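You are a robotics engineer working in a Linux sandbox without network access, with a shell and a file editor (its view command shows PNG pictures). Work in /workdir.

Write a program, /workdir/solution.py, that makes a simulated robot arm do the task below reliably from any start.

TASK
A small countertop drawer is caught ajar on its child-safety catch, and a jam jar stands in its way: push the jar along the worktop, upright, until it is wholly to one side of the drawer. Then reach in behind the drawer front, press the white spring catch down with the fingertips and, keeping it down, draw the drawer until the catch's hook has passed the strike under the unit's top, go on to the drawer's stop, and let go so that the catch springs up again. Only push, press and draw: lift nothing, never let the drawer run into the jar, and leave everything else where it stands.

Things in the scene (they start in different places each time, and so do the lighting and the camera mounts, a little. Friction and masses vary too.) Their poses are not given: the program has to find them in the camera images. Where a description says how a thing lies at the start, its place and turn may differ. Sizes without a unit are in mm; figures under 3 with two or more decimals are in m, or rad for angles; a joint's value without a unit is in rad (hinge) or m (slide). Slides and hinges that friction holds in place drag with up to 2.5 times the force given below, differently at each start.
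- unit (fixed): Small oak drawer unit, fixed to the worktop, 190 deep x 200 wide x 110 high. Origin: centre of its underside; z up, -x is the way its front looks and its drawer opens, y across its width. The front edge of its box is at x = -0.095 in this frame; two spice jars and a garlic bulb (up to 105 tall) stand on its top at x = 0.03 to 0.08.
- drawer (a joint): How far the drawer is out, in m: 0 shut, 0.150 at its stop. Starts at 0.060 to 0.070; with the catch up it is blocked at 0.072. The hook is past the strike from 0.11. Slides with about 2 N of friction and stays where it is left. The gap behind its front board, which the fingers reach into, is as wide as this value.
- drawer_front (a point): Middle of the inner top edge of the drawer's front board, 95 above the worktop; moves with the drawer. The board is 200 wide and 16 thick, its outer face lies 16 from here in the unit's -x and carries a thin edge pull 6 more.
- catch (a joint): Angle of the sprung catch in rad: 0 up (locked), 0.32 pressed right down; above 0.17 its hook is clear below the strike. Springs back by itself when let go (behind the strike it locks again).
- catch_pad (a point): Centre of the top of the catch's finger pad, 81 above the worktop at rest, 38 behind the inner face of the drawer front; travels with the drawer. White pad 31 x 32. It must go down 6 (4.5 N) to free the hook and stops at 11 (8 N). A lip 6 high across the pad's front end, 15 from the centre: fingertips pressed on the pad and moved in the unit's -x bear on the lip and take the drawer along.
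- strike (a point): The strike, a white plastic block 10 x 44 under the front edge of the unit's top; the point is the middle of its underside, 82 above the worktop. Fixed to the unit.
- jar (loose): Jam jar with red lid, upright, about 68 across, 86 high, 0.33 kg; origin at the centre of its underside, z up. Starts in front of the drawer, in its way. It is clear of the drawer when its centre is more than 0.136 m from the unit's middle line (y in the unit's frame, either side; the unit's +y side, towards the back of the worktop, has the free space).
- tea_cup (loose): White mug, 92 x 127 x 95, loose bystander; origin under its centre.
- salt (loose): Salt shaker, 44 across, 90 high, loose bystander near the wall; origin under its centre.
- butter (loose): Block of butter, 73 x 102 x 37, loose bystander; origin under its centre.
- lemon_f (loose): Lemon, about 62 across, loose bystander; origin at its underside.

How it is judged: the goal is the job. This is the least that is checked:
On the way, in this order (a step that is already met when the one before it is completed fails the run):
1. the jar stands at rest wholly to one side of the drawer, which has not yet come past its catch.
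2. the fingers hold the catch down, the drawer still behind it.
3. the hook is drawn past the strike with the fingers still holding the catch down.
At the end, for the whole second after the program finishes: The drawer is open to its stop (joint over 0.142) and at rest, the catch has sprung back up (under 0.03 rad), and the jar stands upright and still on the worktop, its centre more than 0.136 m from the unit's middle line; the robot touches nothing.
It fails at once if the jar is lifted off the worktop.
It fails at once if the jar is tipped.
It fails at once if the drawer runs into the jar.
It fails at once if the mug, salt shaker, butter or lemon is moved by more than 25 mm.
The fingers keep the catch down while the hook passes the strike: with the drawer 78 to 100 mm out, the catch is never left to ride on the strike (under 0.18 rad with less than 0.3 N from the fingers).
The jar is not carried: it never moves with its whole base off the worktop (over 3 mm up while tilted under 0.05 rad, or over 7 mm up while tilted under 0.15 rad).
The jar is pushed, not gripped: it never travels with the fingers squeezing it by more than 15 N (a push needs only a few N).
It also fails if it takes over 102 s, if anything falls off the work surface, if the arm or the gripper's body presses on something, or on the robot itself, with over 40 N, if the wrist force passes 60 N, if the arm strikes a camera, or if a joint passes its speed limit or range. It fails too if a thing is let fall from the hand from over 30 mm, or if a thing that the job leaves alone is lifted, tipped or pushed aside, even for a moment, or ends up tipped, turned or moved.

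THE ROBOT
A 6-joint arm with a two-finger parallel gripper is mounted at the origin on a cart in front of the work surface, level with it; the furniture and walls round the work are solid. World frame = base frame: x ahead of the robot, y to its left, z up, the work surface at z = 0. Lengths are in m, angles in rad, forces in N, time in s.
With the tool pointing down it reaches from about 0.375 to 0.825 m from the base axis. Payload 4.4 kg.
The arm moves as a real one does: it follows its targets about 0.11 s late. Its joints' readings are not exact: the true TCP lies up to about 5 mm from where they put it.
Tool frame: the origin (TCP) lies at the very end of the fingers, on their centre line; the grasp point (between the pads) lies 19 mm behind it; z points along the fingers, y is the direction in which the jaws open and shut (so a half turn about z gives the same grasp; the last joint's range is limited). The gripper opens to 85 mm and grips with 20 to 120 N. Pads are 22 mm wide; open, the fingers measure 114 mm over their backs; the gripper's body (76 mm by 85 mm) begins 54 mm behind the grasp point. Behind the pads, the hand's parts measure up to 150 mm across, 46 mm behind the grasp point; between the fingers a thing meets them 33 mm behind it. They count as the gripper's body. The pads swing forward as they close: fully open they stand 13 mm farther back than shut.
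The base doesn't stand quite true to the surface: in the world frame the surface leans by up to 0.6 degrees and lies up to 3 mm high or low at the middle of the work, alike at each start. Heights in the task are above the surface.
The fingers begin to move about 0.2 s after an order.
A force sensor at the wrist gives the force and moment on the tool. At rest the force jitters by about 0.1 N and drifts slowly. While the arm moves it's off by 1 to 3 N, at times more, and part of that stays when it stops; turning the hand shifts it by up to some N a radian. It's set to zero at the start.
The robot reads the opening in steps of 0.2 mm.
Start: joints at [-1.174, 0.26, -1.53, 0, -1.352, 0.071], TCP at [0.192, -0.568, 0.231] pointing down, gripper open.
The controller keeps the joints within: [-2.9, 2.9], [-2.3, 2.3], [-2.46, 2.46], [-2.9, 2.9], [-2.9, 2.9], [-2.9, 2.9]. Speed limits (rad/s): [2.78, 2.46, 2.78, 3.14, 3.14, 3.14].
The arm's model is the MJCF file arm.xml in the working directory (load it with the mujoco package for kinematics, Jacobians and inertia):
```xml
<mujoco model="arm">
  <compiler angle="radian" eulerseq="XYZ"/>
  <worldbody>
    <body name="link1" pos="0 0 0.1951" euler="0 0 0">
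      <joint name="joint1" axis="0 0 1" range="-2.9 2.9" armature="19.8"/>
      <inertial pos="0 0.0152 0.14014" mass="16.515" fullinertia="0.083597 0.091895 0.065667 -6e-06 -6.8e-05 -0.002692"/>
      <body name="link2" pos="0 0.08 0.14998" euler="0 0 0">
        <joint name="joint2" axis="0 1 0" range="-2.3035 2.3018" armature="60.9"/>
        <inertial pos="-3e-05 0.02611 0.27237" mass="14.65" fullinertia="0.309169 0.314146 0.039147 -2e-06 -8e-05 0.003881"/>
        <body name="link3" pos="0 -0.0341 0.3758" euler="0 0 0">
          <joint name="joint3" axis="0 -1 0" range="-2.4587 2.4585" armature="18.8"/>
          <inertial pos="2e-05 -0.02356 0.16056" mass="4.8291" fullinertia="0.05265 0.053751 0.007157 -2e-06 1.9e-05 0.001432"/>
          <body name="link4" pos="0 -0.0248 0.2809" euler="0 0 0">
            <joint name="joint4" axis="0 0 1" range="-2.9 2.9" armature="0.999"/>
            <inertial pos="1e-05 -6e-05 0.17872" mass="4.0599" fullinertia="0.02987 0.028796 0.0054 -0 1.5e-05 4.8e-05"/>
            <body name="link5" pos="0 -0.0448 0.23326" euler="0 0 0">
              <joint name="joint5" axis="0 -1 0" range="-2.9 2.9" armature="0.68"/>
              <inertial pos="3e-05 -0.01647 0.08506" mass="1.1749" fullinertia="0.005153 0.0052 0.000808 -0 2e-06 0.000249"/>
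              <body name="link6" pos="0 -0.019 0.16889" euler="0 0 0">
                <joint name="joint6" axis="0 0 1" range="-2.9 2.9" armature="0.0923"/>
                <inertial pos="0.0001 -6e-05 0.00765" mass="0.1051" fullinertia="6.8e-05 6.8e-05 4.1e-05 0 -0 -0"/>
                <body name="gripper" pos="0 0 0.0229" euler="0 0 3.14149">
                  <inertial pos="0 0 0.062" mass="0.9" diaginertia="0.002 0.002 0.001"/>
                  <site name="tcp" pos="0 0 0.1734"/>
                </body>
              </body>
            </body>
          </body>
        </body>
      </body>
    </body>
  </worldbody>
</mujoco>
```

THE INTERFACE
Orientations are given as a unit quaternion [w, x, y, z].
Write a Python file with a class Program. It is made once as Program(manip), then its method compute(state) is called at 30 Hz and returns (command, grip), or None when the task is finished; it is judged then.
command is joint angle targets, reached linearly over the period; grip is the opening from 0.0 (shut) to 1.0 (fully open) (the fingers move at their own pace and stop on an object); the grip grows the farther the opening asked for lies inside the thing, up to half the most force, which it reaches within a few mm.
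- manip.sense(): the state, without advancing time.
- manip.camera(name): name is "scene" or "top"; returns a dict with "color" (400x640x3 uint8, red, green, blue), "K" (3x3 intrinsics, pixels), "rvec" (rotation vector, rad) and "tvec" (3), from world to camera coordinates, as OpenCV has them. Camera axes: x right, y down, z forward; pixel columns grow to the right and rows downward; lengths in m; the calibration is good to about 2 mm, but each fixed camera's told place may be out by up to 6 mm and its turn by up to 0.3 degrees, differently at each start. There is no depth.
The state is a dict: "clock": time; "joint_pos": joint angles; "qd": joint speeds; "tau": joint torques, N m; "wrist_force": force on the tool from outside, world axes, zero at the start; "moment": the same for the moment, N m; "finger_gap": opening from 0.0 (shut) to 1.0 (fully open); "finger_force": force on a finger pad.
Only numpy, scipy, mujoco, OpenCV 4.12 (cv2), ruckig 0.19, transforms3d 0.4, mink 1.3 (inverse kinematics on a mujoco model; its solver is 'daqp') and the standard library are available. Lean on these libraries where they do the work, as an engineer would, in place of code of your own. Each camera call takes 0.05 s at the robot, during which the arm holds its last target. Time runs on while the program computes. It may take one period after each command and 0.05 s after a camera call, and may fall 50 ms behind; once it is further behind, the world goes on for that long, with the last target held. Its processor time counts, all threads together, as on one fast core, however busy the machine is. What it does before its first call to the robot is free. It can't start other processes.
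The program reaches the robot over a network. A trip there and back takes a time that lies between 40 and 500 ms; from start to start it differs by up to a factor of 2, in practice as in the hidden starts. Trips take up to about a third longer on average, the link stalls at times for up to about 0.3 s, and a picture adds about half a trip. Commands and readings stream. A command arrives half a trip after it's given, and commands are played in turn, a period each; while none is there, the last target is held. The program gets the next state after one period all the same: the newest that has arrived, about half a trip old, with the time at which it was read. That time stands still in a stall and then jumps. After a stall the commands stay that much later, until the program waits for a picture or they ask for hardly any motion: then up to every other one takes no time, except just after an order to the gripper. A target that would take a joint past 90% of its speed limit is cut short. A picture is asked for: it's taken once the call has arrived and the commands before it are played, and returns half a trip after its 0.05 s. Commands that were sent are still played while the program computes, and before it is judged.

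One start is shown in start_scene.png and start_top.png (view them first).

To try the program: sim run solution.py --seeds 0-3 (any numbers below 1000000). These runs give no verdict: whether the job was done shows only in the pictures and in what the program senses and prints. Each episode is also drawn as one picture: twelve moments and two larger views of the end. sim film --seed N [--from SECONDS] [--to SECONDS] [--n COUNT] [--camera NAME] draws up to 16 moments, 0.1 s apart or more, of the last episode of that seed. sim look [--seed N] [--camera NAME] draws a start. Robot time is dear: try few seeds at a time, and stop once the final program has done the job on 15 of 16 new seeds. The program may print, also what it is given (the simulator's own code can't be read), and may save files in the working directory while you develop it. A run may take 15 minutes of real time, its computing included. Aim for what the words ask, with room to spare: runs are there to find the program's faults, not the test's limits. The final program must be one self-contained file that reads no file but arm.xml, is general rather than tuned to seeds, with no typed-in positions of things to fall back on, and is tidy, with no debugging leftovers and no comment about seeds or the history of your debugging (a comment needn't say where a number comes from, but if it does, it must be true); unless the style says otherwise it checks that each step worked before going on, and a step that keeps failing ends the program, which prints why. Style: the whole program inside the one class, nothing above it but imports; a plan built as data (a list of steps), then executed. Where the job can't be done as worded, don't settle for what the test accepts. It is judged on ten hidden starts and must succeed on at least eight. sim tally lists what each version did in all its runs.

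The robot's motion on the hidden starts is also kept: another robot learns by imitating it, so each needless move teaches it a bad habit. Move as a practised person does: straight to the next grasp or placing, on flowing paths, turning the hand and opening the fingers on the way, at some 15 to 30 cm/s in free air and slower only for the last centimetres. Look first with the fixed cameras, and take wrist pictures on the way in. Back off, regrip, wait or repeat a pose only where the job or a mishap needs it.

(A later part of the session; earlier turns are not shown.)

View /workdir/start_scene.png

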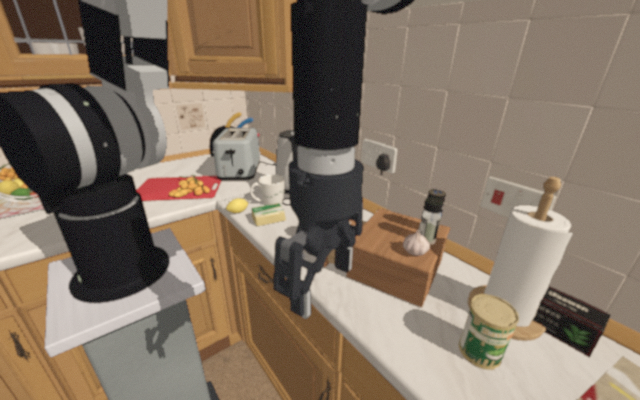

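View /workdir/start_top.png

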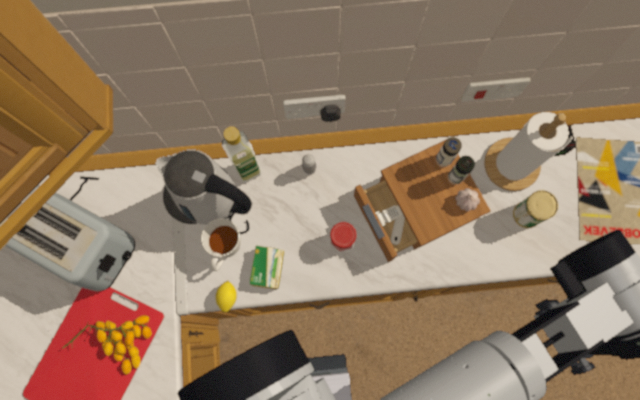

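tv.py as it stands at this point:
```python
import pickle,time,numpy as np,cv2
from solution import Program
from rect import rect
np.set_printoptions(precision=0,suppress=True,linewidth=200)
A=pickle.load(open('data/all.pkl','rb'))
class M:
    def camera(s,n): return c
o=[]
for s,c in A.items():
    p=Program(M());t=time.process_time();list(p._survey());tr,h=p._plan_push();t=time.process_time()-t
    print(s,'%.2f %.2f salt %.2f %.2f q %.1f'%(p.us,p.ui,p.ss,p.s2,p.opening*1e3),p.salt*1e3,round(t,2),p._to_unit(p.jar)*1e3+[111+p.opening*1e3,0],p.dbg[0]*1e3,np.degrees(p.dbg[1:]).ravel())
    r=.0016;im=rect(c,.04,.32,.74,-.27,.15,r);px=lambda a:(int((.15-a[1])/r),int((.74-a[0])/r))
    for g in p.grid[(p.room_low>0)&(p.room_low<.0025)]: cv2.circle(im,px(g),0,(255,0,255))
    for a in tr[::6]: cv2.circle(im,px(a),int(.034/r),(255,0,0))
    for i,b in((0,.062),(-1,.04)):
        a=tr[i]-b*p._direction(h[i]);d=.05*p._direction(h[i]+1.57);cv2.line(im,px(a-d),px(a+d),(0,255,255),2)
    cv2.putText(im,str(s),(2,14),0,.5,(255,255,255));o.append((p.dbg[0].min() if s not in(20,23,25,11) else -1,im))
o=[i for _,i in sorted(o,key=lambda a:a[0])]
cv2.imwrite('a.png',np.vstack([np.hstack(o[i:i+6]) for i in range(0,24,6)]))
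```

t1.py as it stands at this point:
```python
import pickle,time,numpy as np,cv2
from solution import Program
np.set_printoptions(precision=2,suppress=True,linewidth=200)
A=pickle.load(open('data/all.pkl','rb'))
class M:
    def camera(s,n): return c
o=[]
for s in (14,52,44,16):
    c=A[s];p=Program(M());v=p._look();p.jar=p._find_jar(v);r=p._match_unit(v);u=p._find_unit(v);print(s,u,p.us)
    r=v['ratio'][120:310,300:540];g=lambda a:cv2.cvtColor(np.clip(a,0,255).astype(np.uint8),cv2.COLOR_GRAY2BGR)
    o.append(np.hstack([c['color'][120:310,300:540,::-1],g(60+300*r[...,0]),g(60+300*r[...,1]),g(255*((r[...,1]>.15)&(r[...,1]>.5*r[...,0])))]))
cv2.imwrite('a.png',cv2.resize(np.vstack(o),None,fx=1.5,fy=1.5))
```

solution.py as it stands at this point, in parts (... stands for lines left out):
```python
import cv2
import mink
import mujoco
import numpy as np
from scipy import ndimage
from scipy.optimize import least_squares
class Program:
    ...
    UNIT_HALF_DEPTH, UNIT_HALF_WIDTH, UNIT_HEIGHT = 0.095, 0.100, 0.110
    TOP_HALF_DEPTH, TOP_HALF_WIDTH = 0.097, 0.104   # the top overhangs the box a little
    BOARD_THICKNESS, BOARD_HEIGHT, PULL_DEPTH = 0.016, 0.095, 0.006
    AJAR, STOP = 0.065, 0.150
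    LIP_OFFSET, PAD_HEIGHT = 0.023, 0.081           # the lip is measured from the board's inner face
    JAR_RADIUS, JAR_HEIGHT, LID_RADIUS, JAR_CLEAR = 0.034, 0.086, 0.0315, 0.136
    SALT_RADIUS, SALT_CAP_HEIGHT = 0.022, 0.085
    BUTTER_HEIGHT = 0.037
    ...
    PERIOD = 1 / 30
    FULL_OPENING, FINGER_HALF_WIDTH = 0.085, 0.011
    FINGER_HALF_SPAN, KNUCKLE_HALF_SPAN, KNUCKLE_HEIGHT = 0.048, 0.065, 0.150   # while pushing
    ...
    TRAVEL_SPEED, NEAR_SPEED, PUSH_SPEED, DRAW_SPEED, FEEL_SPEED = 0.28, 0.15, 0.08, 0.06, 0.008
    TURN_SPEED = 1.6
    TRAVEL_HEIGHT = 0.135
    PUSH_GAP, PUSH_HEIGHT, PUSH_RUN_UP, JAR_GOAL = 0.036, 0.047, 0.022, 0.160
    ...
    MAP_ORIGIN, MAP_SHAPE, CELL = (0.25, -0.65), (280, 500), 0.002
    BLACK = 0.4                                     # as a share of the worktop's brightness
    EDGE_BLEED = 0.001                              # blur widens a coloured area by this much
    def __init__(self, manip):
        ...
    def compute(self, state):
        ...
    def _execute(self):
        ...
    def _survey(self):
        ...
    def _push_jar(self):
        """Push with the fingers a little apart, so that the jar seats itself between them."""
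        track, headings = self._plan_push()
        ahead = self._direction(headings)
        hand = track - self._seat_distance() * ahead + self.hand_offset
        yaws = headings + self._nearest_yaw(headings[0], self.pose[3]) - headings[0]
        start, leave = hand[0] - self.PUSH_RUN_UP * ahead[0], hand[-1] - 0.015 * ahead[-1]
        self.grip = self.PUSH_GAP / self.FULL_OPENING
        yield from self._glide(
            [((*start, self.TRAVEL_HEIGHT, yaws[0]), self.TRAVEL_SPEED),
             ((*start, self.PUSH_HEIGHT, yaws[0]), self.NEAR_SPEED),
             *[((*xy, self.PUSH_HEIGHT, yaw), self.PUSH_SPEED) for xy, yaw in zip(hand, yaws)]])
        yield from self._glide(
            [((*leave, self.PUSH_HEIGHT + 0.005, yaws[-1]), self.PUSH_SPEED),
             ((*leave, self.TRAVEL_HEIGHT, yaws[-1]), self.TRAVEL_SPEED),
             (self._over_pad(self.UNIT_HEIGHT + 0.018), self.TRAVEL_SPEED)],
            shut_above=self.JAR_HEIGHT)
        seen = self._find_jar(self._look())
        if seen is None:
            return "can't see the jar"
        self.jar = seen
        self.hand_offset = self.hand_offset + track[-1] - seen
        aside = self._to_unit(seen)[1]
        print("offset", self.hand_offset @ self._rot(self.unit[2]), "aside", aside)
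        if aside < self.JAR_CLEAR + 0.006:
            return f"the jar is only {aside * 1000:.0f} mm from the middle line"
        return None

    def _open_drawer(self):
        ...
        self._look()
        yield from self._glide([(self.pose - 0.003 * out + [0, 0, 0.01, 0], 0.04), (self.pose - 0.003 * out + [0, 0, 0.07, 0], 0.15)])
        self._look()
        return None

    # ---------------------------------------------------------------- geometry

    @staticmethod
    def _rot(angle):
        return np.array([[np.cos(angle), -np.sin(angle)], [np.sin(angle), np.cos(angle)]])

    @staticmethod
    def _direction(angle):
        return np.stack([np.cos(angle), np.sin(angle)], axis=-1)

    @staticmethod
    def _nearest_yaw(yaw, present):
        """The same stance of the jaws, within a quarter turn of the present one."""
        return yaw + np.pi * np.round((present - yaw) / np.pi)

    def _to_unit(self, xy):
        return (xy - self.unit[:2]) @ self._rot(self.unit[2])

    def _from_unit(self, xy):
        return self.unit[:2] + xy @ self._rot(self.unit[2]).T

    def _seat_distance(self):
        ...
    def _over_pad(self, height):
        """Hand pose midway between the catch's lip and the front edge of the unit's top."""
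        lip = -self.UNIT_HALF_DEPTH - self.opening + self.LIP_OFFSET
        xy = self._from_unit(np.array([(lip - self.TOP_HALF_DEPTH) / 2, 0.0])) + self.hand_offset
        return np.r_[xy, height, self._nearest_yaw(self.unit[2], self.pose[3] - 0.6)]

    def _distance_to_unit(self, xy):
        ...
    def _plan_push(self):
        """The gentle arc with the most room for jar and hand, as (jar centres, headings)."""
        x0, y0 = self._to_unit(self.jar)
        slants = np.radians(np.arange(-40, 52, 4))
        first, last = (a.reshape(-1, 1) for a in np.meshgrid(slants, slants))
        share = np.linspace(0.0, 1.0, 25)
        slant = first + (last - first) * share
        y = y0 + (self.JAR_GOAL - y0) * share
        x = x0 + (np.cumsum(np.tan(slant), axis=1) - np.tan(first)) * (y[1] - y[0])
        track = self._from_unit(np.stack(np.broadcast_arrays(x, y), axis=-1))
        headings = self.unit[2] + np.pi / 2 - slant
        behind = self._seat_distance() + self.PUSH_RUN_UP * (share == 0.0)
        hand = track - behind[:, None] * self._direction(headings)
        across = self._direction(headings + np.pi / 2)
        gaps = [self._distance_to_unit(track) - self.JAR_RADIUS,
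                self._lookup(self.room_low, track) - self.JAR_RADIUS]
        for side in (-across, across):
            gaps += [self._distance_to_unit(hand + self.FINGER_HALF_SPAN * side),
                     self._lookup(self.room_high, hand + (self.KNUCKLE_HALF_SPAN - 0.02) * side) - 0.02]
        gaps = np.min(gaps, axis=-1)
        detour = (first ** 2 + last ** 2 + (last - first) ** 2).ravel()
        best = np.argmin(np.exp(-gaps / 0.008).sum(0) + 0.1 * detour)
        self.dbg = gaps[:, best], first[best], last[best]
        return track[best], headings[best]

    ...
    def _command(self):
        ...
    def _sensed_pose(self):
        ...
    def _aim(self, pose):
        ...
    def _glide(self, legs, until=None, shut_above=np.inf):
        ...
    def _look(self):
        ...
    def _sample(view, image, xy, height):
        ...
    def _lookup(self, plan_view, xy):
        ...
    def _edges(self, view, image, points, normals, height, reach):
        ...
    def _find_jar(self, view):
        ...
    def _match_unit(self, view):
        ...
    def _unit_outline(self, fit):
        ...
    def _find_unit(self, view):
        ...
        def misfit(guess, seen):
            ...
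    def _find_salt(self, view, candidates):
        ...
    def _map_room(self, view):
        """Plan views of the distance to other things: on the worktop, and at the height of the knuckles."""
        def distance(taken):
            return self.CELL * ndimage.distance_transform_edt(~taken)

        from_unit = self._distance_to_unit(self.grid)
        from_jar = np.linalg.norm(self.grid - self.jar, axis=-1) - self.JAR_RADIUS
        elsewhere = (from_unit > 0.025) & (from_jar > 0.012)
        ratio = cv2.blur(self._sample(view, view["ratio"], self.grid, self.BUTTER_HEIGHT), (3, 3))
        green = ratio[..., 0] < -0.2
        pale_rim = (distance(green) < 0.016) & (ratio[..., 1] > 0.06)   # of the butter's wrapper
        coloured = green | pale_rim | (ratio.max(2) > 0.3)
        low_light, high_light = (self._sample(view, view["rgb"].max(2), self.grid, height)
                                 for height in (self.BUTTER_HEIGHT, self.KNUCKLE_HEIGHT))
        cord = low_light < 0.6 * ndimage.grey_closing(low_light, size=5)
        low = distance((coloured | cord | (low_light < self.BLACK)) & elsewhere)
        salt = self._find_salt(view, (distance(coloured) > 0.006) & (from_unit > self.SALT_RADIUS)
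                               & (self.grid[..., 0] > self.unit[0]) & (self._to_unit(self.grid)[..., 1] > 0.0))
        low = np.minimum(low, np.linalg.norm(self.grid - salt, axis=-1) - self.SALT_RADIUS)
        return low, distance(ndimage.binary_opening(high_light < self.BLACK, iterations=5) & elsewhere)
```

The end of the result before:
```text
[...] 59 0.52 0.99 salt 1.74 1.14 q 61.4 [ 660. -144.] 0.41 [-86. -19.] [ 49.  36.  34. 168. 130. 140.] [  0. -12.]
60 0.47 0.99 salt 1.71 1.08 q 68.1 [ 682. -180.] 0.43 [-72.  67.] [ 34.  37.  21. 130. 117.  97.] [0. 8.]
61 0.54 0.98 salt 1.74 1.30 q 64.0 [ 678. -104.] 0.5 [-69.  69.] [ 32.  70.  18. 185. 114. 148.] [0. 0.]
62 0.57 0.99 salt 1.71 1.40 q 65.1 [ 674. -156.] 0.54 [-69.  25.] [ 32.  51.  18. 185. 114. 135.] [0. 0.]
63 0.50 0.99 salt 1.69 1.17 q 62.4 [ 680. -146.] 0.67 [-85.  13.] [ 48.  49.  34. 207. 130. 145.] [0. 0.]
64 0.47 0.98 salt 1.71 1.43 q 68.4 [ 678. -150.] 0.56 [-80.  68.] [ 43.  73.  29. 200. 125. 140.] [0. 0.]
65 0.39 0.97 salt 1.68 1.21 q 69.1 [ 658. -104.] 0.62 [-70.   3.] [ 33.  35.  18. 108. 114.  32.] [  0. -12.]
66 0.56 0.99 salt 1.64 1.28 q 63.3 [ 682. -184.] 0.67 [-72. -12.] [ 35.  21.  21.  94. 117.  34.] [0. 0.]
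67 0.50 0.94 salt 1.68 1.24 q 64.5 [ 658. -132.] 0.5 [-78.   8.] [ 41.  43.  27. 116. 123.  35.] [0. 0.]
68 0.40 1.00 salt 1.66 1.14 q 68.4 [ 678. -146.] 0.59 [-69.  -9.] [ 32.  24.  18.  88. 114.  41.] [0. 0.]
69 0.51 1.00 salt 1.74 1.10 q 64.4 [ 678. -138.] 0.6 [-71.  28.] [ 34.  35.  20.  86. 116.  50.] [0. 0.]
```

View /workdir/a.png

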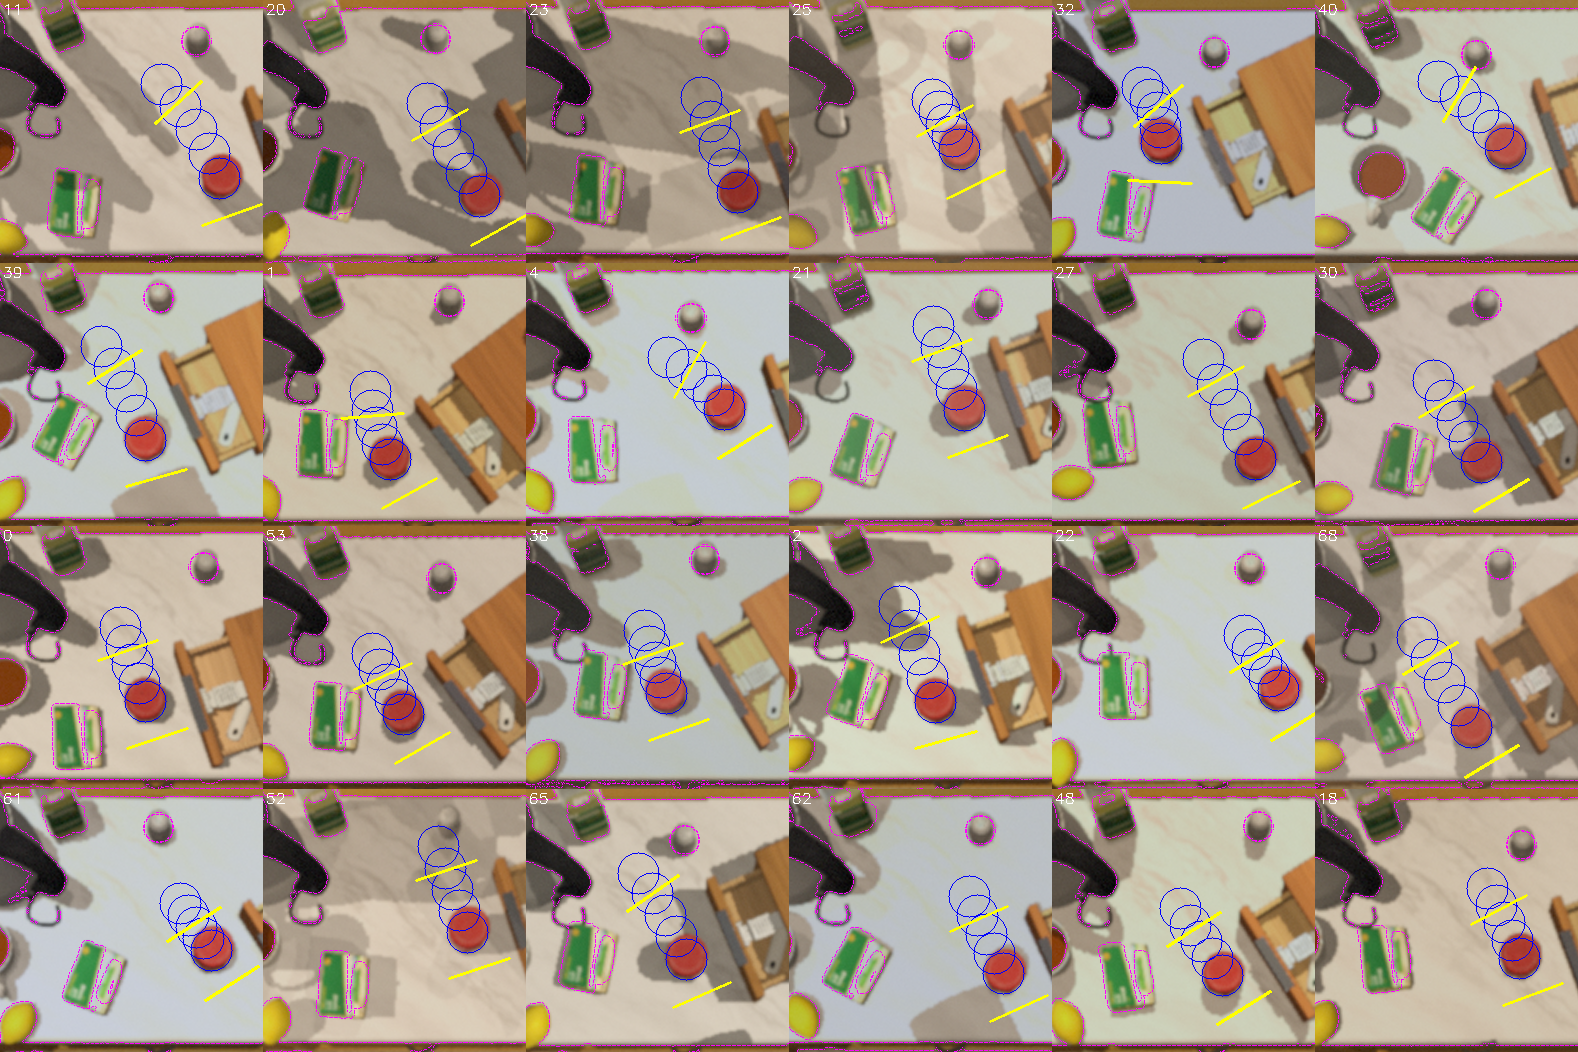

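```bash
cd /workdir; python - <<'E'
s=open('solution.py').read()
s=s.replace('''        salt = self._find_salt(view, (distance(coloured) > 0.006) & (from_unit > self.SALT_RADIUS)
                               & (self.grid[..., 0] > self.unit[0]) & (self._to_unit(self.grid)[..., 1] > 0.0))
        low = np.minimum(low, np.linalg.norm(self.grid - salt,''','''        x, y = self._to_unit(self.grid).transpose(2, 0, 1)
        towards_wall = (self.grid[..., 0] > self.unit[0]) & (x < self.UNIT_HALF_DEPTH) & (y > self.TOP_HALF_WIDTH)
        self.salt = self._find_salt(view, towards_wall & ~coloured)
        low = np.minimum(low, np.linalg.norm(self.grid - self.salt,''')
s=s.replace('''            gaps += [self._distance_to_unit(hand + self.FINGER_HALF_SPAN * side),
''','''            finger = hand + self.FINGER_HALF_SPAN * side
            gaps += [self._distance_to_unit(finger),
                     np.linalg.norm(finger - self.salt, axis=-1) - self.SALT_RADIUS,
''')
open('solution.py','w').write(s)
E
python tv.py | awk '{print $1,$5,$6,$10,$11,$12}' | paste - - - -
cat > wrap.txt <<'E'

import pickle, os
class Tap:
    def __init__(s, m): s.m=m; s.pics=[]
    def sense(s): return s.m.sense()
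    def camera(s, n):
        c=s.m.camera(n); s.pics.append(c)
        if SCENE and len(s.pics)>1: s.pics.append(s.m.camera('scene'))
        return c
Base=Program
class Program(Base):
    def __init__(s, m):
        super().__init__(Tap(m)); s.log=[]
    def compute(s, st):
        r=super().compute(st)
        s.log.append(np.r_[st['clock'],s.pose,s._sensed_pose(),st['wrist_force'],st['moment'],st['finger_gap'],st['finger_force'],st['joint_pos']])
        if r is None:
            n=len([f for f in os.listdir('data') if f.startswith('r')])
            pickle.dump(dict(log=np.array(s.log),pics=s.manip.pics,unit=s.unit,q=s.opening,off=s.hand_offset),open(f'data/r{n}.pkl','wb'));print('log',n)
        return r
E
cat > plot.py <<'E'
import sys,pickle,numpy as np,cv2
def panel(t,ys,title,W=1500,H=230):
    im=np.full((H,W,3),255,np.uint8);lo,hi=min(map(np.min,ys)),max(map(np.max,ys))+1e-6
    X=lambda t_:50+(W-60)*(t_-t[0])/(t[-1]-t[0]);Y=lambda y:H-15-(H-30)*(y-lo)/(hi-lo)
    for k in range(int(t[0])+1,int(t[-1])+1): cv2.line(im,(int(X(k)),0),(int(X(k)),H),(225,)*3);cv2.putText(im,str(k),(int(X(k)),H-2),0,.35,0)
    for v in np.linspace(lo,hi,5): cv2.line(im,(50,int(Y(v))),(W,int(Y(v))),(225,)*3);cv2.putText(im,'%.1f'%v,(0,int(Y(v))),0,.4,0)
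    for y,c in zip(ys,[(0,0,255),(0,160,0),(255,0,0),(0,0,0)]): cv2.polylines(im,[np.c_[X(t),Y(y)].astype(np.int32)],False,c)
    cv2.putText(im,title,(60,14),0,.5,0);return im
if __name__=='__main__':
  o=[]
  for n in sys.argv[1:]:
    d=pickle.load(open(f'data/r{n}.pkl','rb'));L=d['log'];a=d['unit'][2];R=np.array([[np.cos(a),-np.sin(a)],[np.sin(a),np.cos(a)]])
    P=(L[:,5:7]-d['unit'][:2]-d['off'])@R*1e3;F=L[:,9:11]@R;t=L[:,0]
    if len(sys.argv)<4:o.append(panel(t,[np.clip(P[:,0]+200,-100,200),np.clip(P[:,1],-100,200),L[:,7]*1e3],'pos x+200,y,z'))
    o.append(panel(t,[F[:,0],F[:,1],L[:,11]],n+' force x y z (unit)',H=330 if len(sys.argv)<4 else 190))
    if len(sys.argv)<3:o.append(panel(t,[L[:,15]*85,L[:,16]],'gap, finger force'))
  cv2.imwrite('a.png',np.vstack(o))
E
(cat solution.py; echo SCENE=1; cat wrap.txt) > dev.py; sim run dev.py --seeds 3; python plot.py 0; ls -t pics | head -3
```

View /workdir/a.png

```text
0 1.74 1.40 674. -176.] 0.48	1 1.74 1.16 678. -148.] 0.49	2 1.71 0.95 666. -166.] 0.46	3 1.75 1.25 676. -178.] 0.5
4 1.71 1.39 652. -114.] 0.5	5 1.71 1.46 648. -146.] 0.48	10 1.69 1.18 686. -110.] 0.45	11 1.68 1.11 674. -164.] 0.46
12 1.73 1.26 650. -160.] 0.47	13 1.74 1.09 684. -146.] 0.38	14 1.55 1.34 680. -154.] 0.33	15 1.68 1.06 658. -112.] 0.32
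16 1.68 1.37 658. -162.] 0.34	17 1.72 1.09 674. -142.] 0.38	18 1.77 1.04 650. -180.] 0.4	19 1.75 1.11 668. -108.] 0.38
20 1.53 1.34 678. -126.] 0.37	21 1.70 1.09 674. -168.] 0.4	22 1.70 1.12 672. -166.] 0.36	23 1.33 1.06 674. -152.] 0.33
24 1.66 0.98 664. -162.] 0.42	25 1.55 1.13 668. -122.] 0.48	26 1.74 1.08 680. -180.] 0.5	27 1.72 1.27 642. -168.] 0.33
28 1.72 1.13 670. -100.] 0.33	29 1.73 1.21 660. -174.] 0.34	30 1.71 1.17 674. -124.] 0.34	31 1.69 1.22 672. -106.] 0.35
32 1.70 1.46 656. -110.] 0.33	33 1.69 1.37 648. -152.] 0.33	34 1.69 1.13 668. -158.] 0.34	35 1.63 1.09 648. -152.] 0.34
36 1.68 1.16 670. -156.] 0.32	37 1.74 1.42 676. -172.] 0.3	38 1.73 1.11 686. -136.] 0.31	39 1.63 1.22 684. -104.] 0.32
40 1.72 1.12 652. -108.] 0.32	41 1.72 1.21 660. -132.] 0.31	42 1.68 1.10 650. -122.] 0.32	43 1.67 1.44 646. -164.] 0.32
44 1.66 1.02 650. -150.] 0.33	45 1.65 1.09 666. -144.] 0.33	46 1.67 1.34 674. -150.] 0.38	47 1.75 1.16 652. -100.] 0.37
48 1.69 1.31 680. -180.] 0.33	49 1.65 1.14 670. -184.] 0.34	50 1.71 1.15 668. -124.] 0.34	51 1.68 1.12 662. -128.] 0.39
52 1.12 1.11 686. -144.] 0.37	53 1.72 1.03 656. -136.] 0.52	54 1.68 1.12 652. -106.] 0.47	55 1.74 1.12 674. -146.] 0.48
56 1.68 1.04 666. -164.] 0.49	57 1.74 1.17 648. -134.] 0.49	58 1.62 1.13 658. -184.] 0.52	59 1.74 1.14 660. -144.] 0.51
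60 1.71 1.08 682. -180.] 0.45	61 1.74 1.30 678. -104.] 0.35	62 1.71 1.40 674. -156.] 0.36	63 1.69 1.17 680. -146.] 0.35
64 1.71 1.43 678. -150.] 0.34	65 1.68 1.21 658. -104.] 0.44	66 1.64 1.28 682. -184.] 0.38	67 1.68 1.24 658. -132.] 0.37
68 1.66 1.14 678. -146.] 0.51	69 1.74 1.10 678. -138.] 0.48		
seed 3: stopped at 15.68 s: the force at the wrist passed 60 N (15.68 s, 0.46 s of it while the program computed)
  peaks (forces smoothed over 0.04 s; joint_speed as a share of its limit): {'wrist_N': 60.31, 'joint_speed': 0.49}
  printed:
    offset [-0.00413659  0.0020625 ] aside 0.15793750036479118
seed 3 drawn, picture: /workdir/pics/film_5_3.png
1 run
film_5_3.png
look_67.png
look_66.png
Traceback (most recent call last):
  File "/workdir/plot.py", line 12, in <module>
    d=pickle.load(open(f'data/r{n}.pkl','rb'));L=d['log'];a=d['unit'][2];R=np.array([[np.cos(a),-np.sin(a)],[np.sin(a),np.cos(a)]])
                  ~~~~^^^^^^^^^^^^^^^^^^^^^^^
FileNotFoundError: [Errno 2] No such file or directory: 'data/r0.pkl'
```

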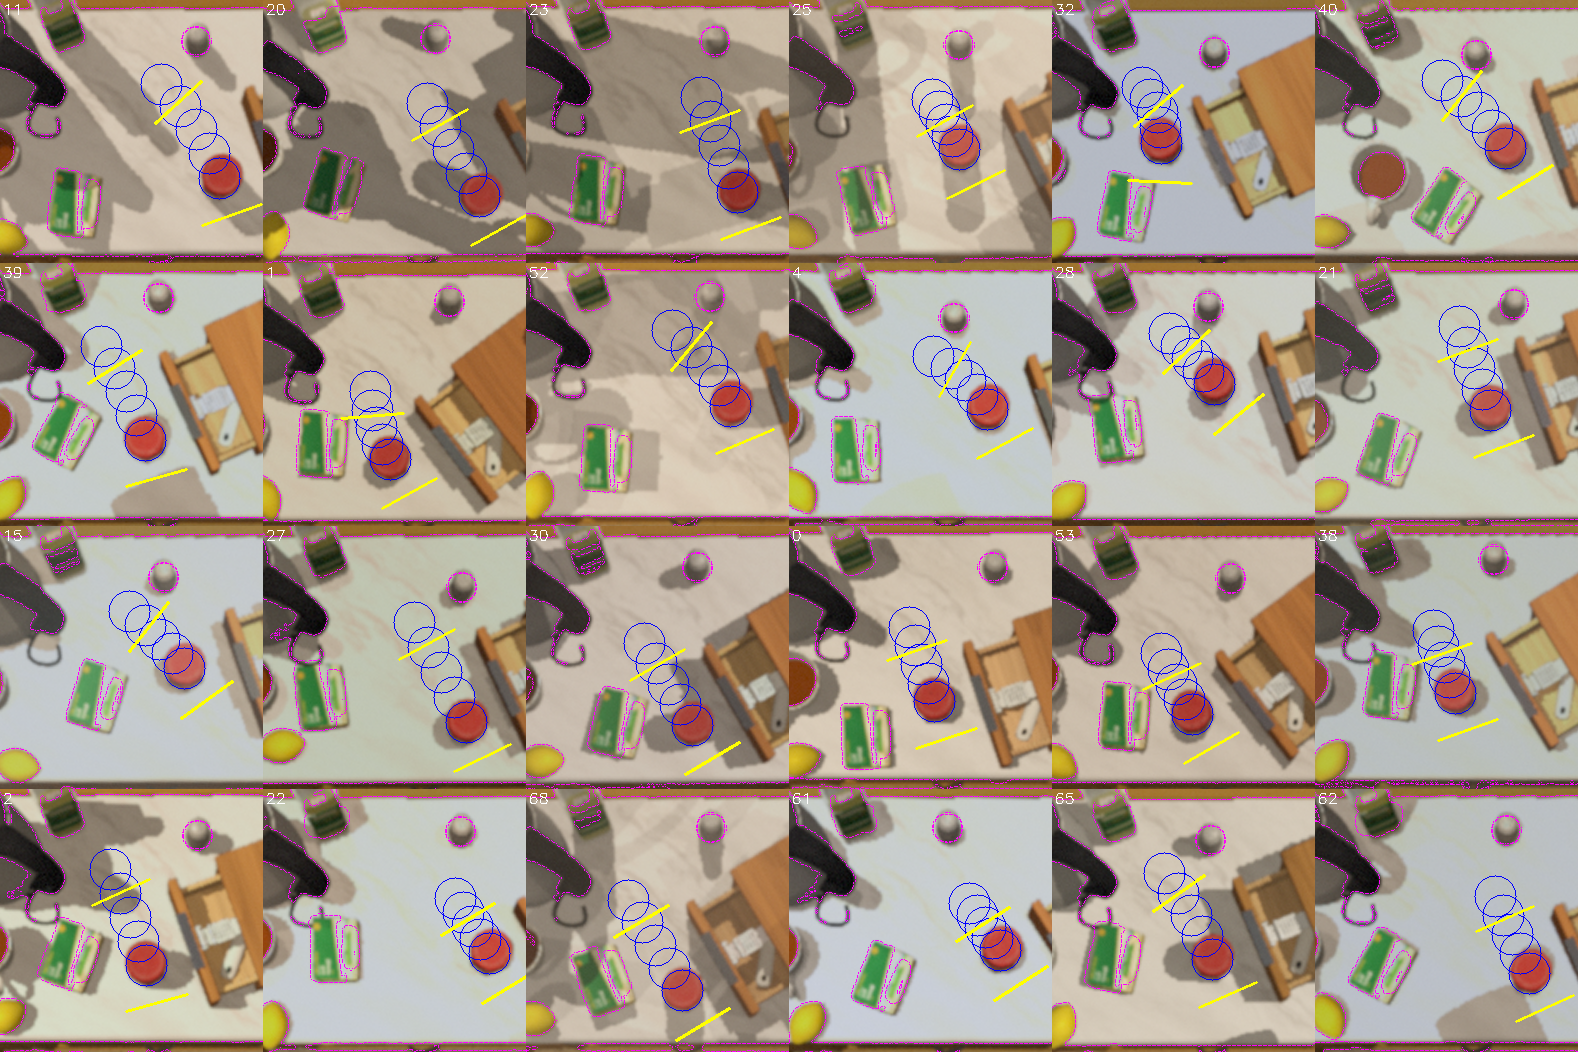

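View /workdir/pics/film_5_3.png

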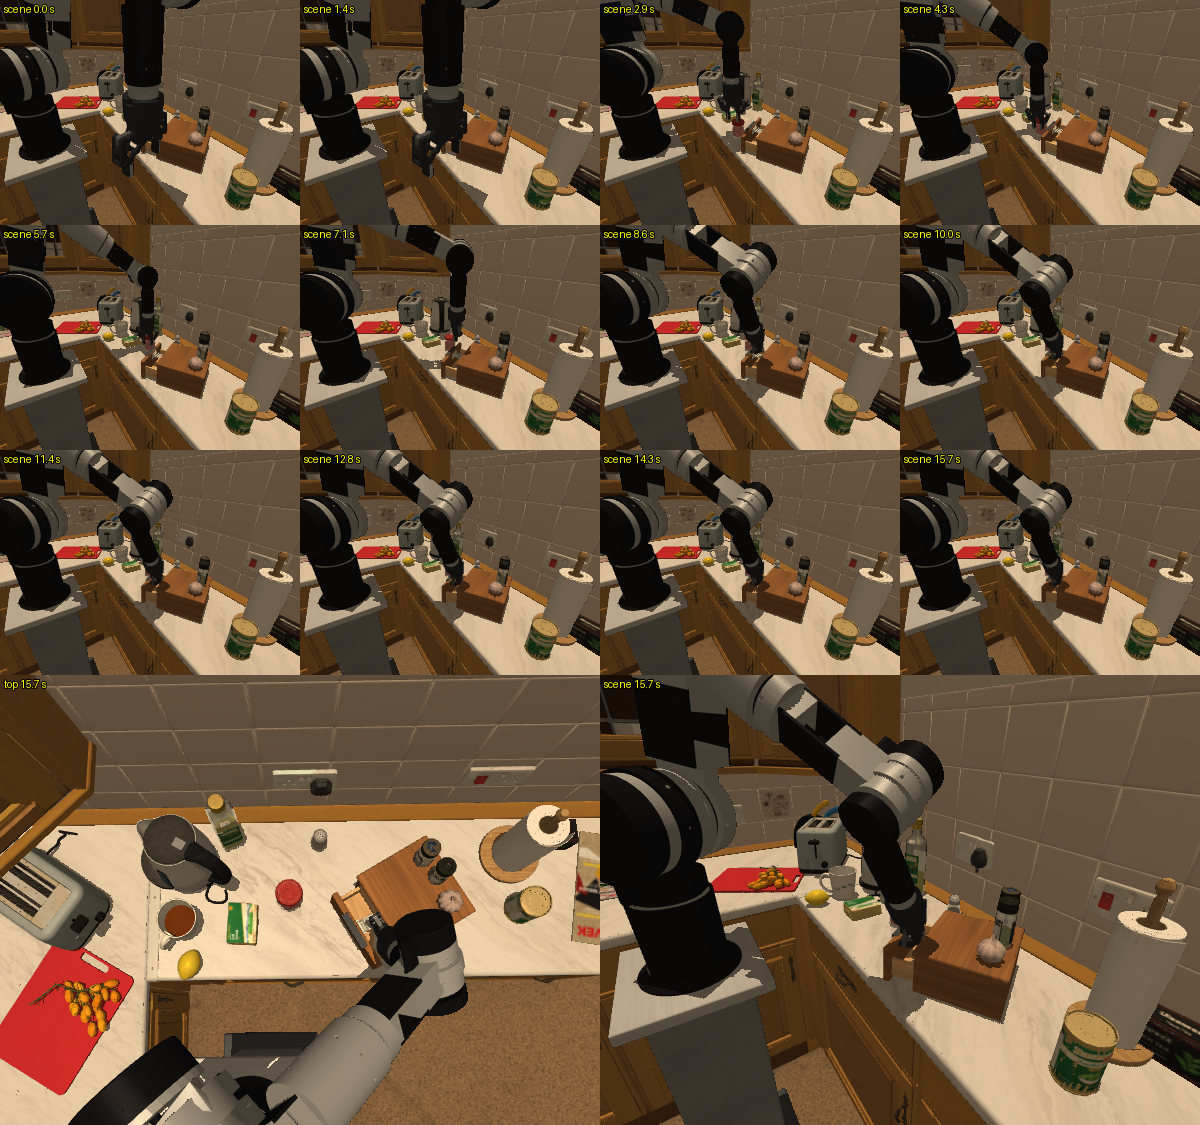

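```bash
cd /workdir; python - <<'E'
s=open('solution.py').read()
a=s.index("    @staticmethod\n    def _nearest_yaw");b=s.index("    def _to_unit")
s=s[:a]+'''    def _easy_yaw(self, yaw, xy):
        """Of the two yaws that set the jaws the same way, the one that leaves the last joint nearer zero at xy."""
        joints = self.commanded.q
        neutral = self.pose[3] + joints[5] - joints[0] + np.arctan2(xy[1], xy[0])
        return yaw + np.pi * np.round((neutral - yaw) / np.pi)

'''+s[b:]
s=s.replace("self._nearest_yaw(headings[0], self.pose[3])","self._easy_yaw(headings[0], hand[0])").replace("self._nearest_yaw(self.unit[2], self.pose[3] - 0.6)","self._easy_yaw(self.unit[2], xy)")
open('solution.py','w').write(s)
s=open('wrap.txt').read()
s=s.replace("s.log=[]","s.log=[]; s.n=len([f for f in os.listdir('data') if f.startswith('r')]); print('log',s.n)").replace("if r is None:","if r is None or len(s.log)%15==0 or np.linalg.norm(st['wrist_force'])>30:").replace("n=len([f for f in os.listdir('data') if f.startswith('r')])\n","n=s.n\n").replace(";print('log',n)","")
open('wrap.txt','w').write(s)
E
cat > tk.py <<'E'
import pickle,time,numpy as np
from solution import Program
np.set_printoptions(precision=2,suppress=True,linewidth=200)
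A=pickle.load(open('data/all.pkl','rb'))
class M:
    def camera(s,n): return c
import io,contextlib
for s in (0,1,3,4,28,32,40,44,50,52,53,60,68,35,63):
    c=A[s];p=Program(M());q=np.array([-1.174,.26,-1.53,0,-1.352,.071]);Q=[q];E=[];p.plan=p.plan[:2];p.plan[1]['tries']=1
    with contextlib.redirect_stdout(io.StringIO()):
      while (r:=p.compute(dict(joint_pos=q,qd=q*0,clock=len(Q)/30,wrist_force=np.zeros(3),finger_gap=p.grip,finger_force=0))) is not None:
        E.append(np.linalg.norm(p.commanded.get_transform_frame_to_world('tcp','site').translation()-p.pose[:3]));q=r[0];Q.append(q)
    Q=np.array(Q);print(s,len(Q)//30,Q.min(0),Q.max(0),abs(np.diff(Q,axis=0)).max(0)*30,round(max(E)*1e3,3))
E
python tk.py
```

```text
0 6 [-1.17 -0.19 -2.21 -0.   -1.35 -0.47] [-0.02  0.32 -1.53  0.   -0.93  0.9 ] [0.68 0.46 0.62 0.   0.51 1.29] 0.0
1 6 [-1.17 -0.27 -2.29 -0.   -1.35 -0.62] [ 0.04  0.26 -1.53  0.   -0.93  0.61] [0.73 0.49 0.65 0.   0.55 1.06] 0.0
3 6 [-1.17 -0.15 -2.21 -0.   -1.35 -0.93] [-0.15  0.26 -1.53  0.   -0.93  0.55] [0.65 0.44 0.62 0.   0.54 1.28] 0.0
4 6 [-1.17  0.01 -1.99 -0.   -1.35 -1.2 ] [-0.13  0.4  -1.53  0.   -0.95  0.74] [0.57 0.34 0.5  0.   0.48 1.37] 0.0
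28 6 [-1.17  0.02 -1.92  0.   -1.35 -0.89] [-0.04  0.45 -1.53  0.   -0.96  0.85] [0.56 0.33 0.48 0.   0.47 1.34] 0.0
32 6 [-1.17 -0.18 -2.12 -0.   -1.35 -0.69] [ 0.04  0.38 -1.53  0.   -0.93  0.89] [0.67 0.45 0.6  0.   0.49 1.38] 0.0
40 7 [-1.17 -0.   -2.01 -0.   -1.35 -0.99] [-0.07  0.43 -1.53  0.   -0.95  0.81] [0.58 0.35 0.51 0.   0.48 1.35] 0.0
44 6 [-1.17 -0.02 -2.09 -0.   -1.35 -1.3 ] [-0.29  0.35 -1.53  0.   -0.93  0.32] [0.53 0.37 0.56 0.   0.53 1.34] 0.0
50 6 [-1.17 -0.21 -2.26 -0.   -1.35 -1.  ] [-0.02  0.26 -1.53  0.   -0.93  0.55] [0.68 0.46 0.64 0.   0.54 1.29] 0.0
52 7 [-1.17  0.02 -1.98 -0.   -1.35 -1.02] [-0.12  0.49 -1.53  0.   -0.95  0.8 ] [0.56 0.33 0.5  0.   0.46 1.37] 0.0
53 6 [-1.17 -0.22 -2.25 -0.   -1.35 -0.67] [ 0.    0.26 -1.53  0.   -0.93  0.58] [0.7  0.47 0.63 0.   0.55 1.23] 0.0
60 6 [-1.17 -0.17 -2.21 -0.   -1.35 -0.9 ] [-0.05  0.26 -1.53  0.   -0.93  0.51] [0.67 0.45 0.62 0.   0.56 1.24] 0.0
68 7 [-1.17 -0.23 -2.28 -0.   -1.35 -0.78] [ 0.02  0.28 -1.53  0.   -0.93  0.71] [0.71 0.47 0.65 0.   0.52 1.28] 0.0
35 6 [-1.17 -0.05 -2.12 -0.   -1.35 -1.18] [-0.24  0.34 -1.53  0.   -0.93  0.36] [0.59 0.38 0.58 0.   0.53 1.32] 0.0
63 6 [-1.17 -0.11 -2.18 -0.   -1.35 -0.98] [-0.21  0.28 -1.53  0.   -0.93  0.52] [0.62 0.42 0.62 0.   0.53 1.29] 0.0
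```

```bash
cd /workdir; (cat solution.py; echo SCENE=1; cat wrap.txt) > dev.py; sim run dev.py --seeds 0; python plot.py 0; cp pics/$(ls -t pics | head -1) b.png
```

View /workdir/a.png

View /workdir/b.png

```text
seed 0: ran (24.79 s, 0.34 s of it while the program computed)
  peaks (forces smoothed over 0.04 s; joint_speed as a share of its limit): {'wrist_N': 1.93, 'joint_speed': 0.44}
  printed:
    log 0
    push the jar aside: can't see the jar
    push the jar aside: can't see the jar
    push the jar aside: can't see the jar
    Giving up: could not push the jar aside.
seed 0 drawn, picture: /workdir/pics/film_6_0.png
1 run
```

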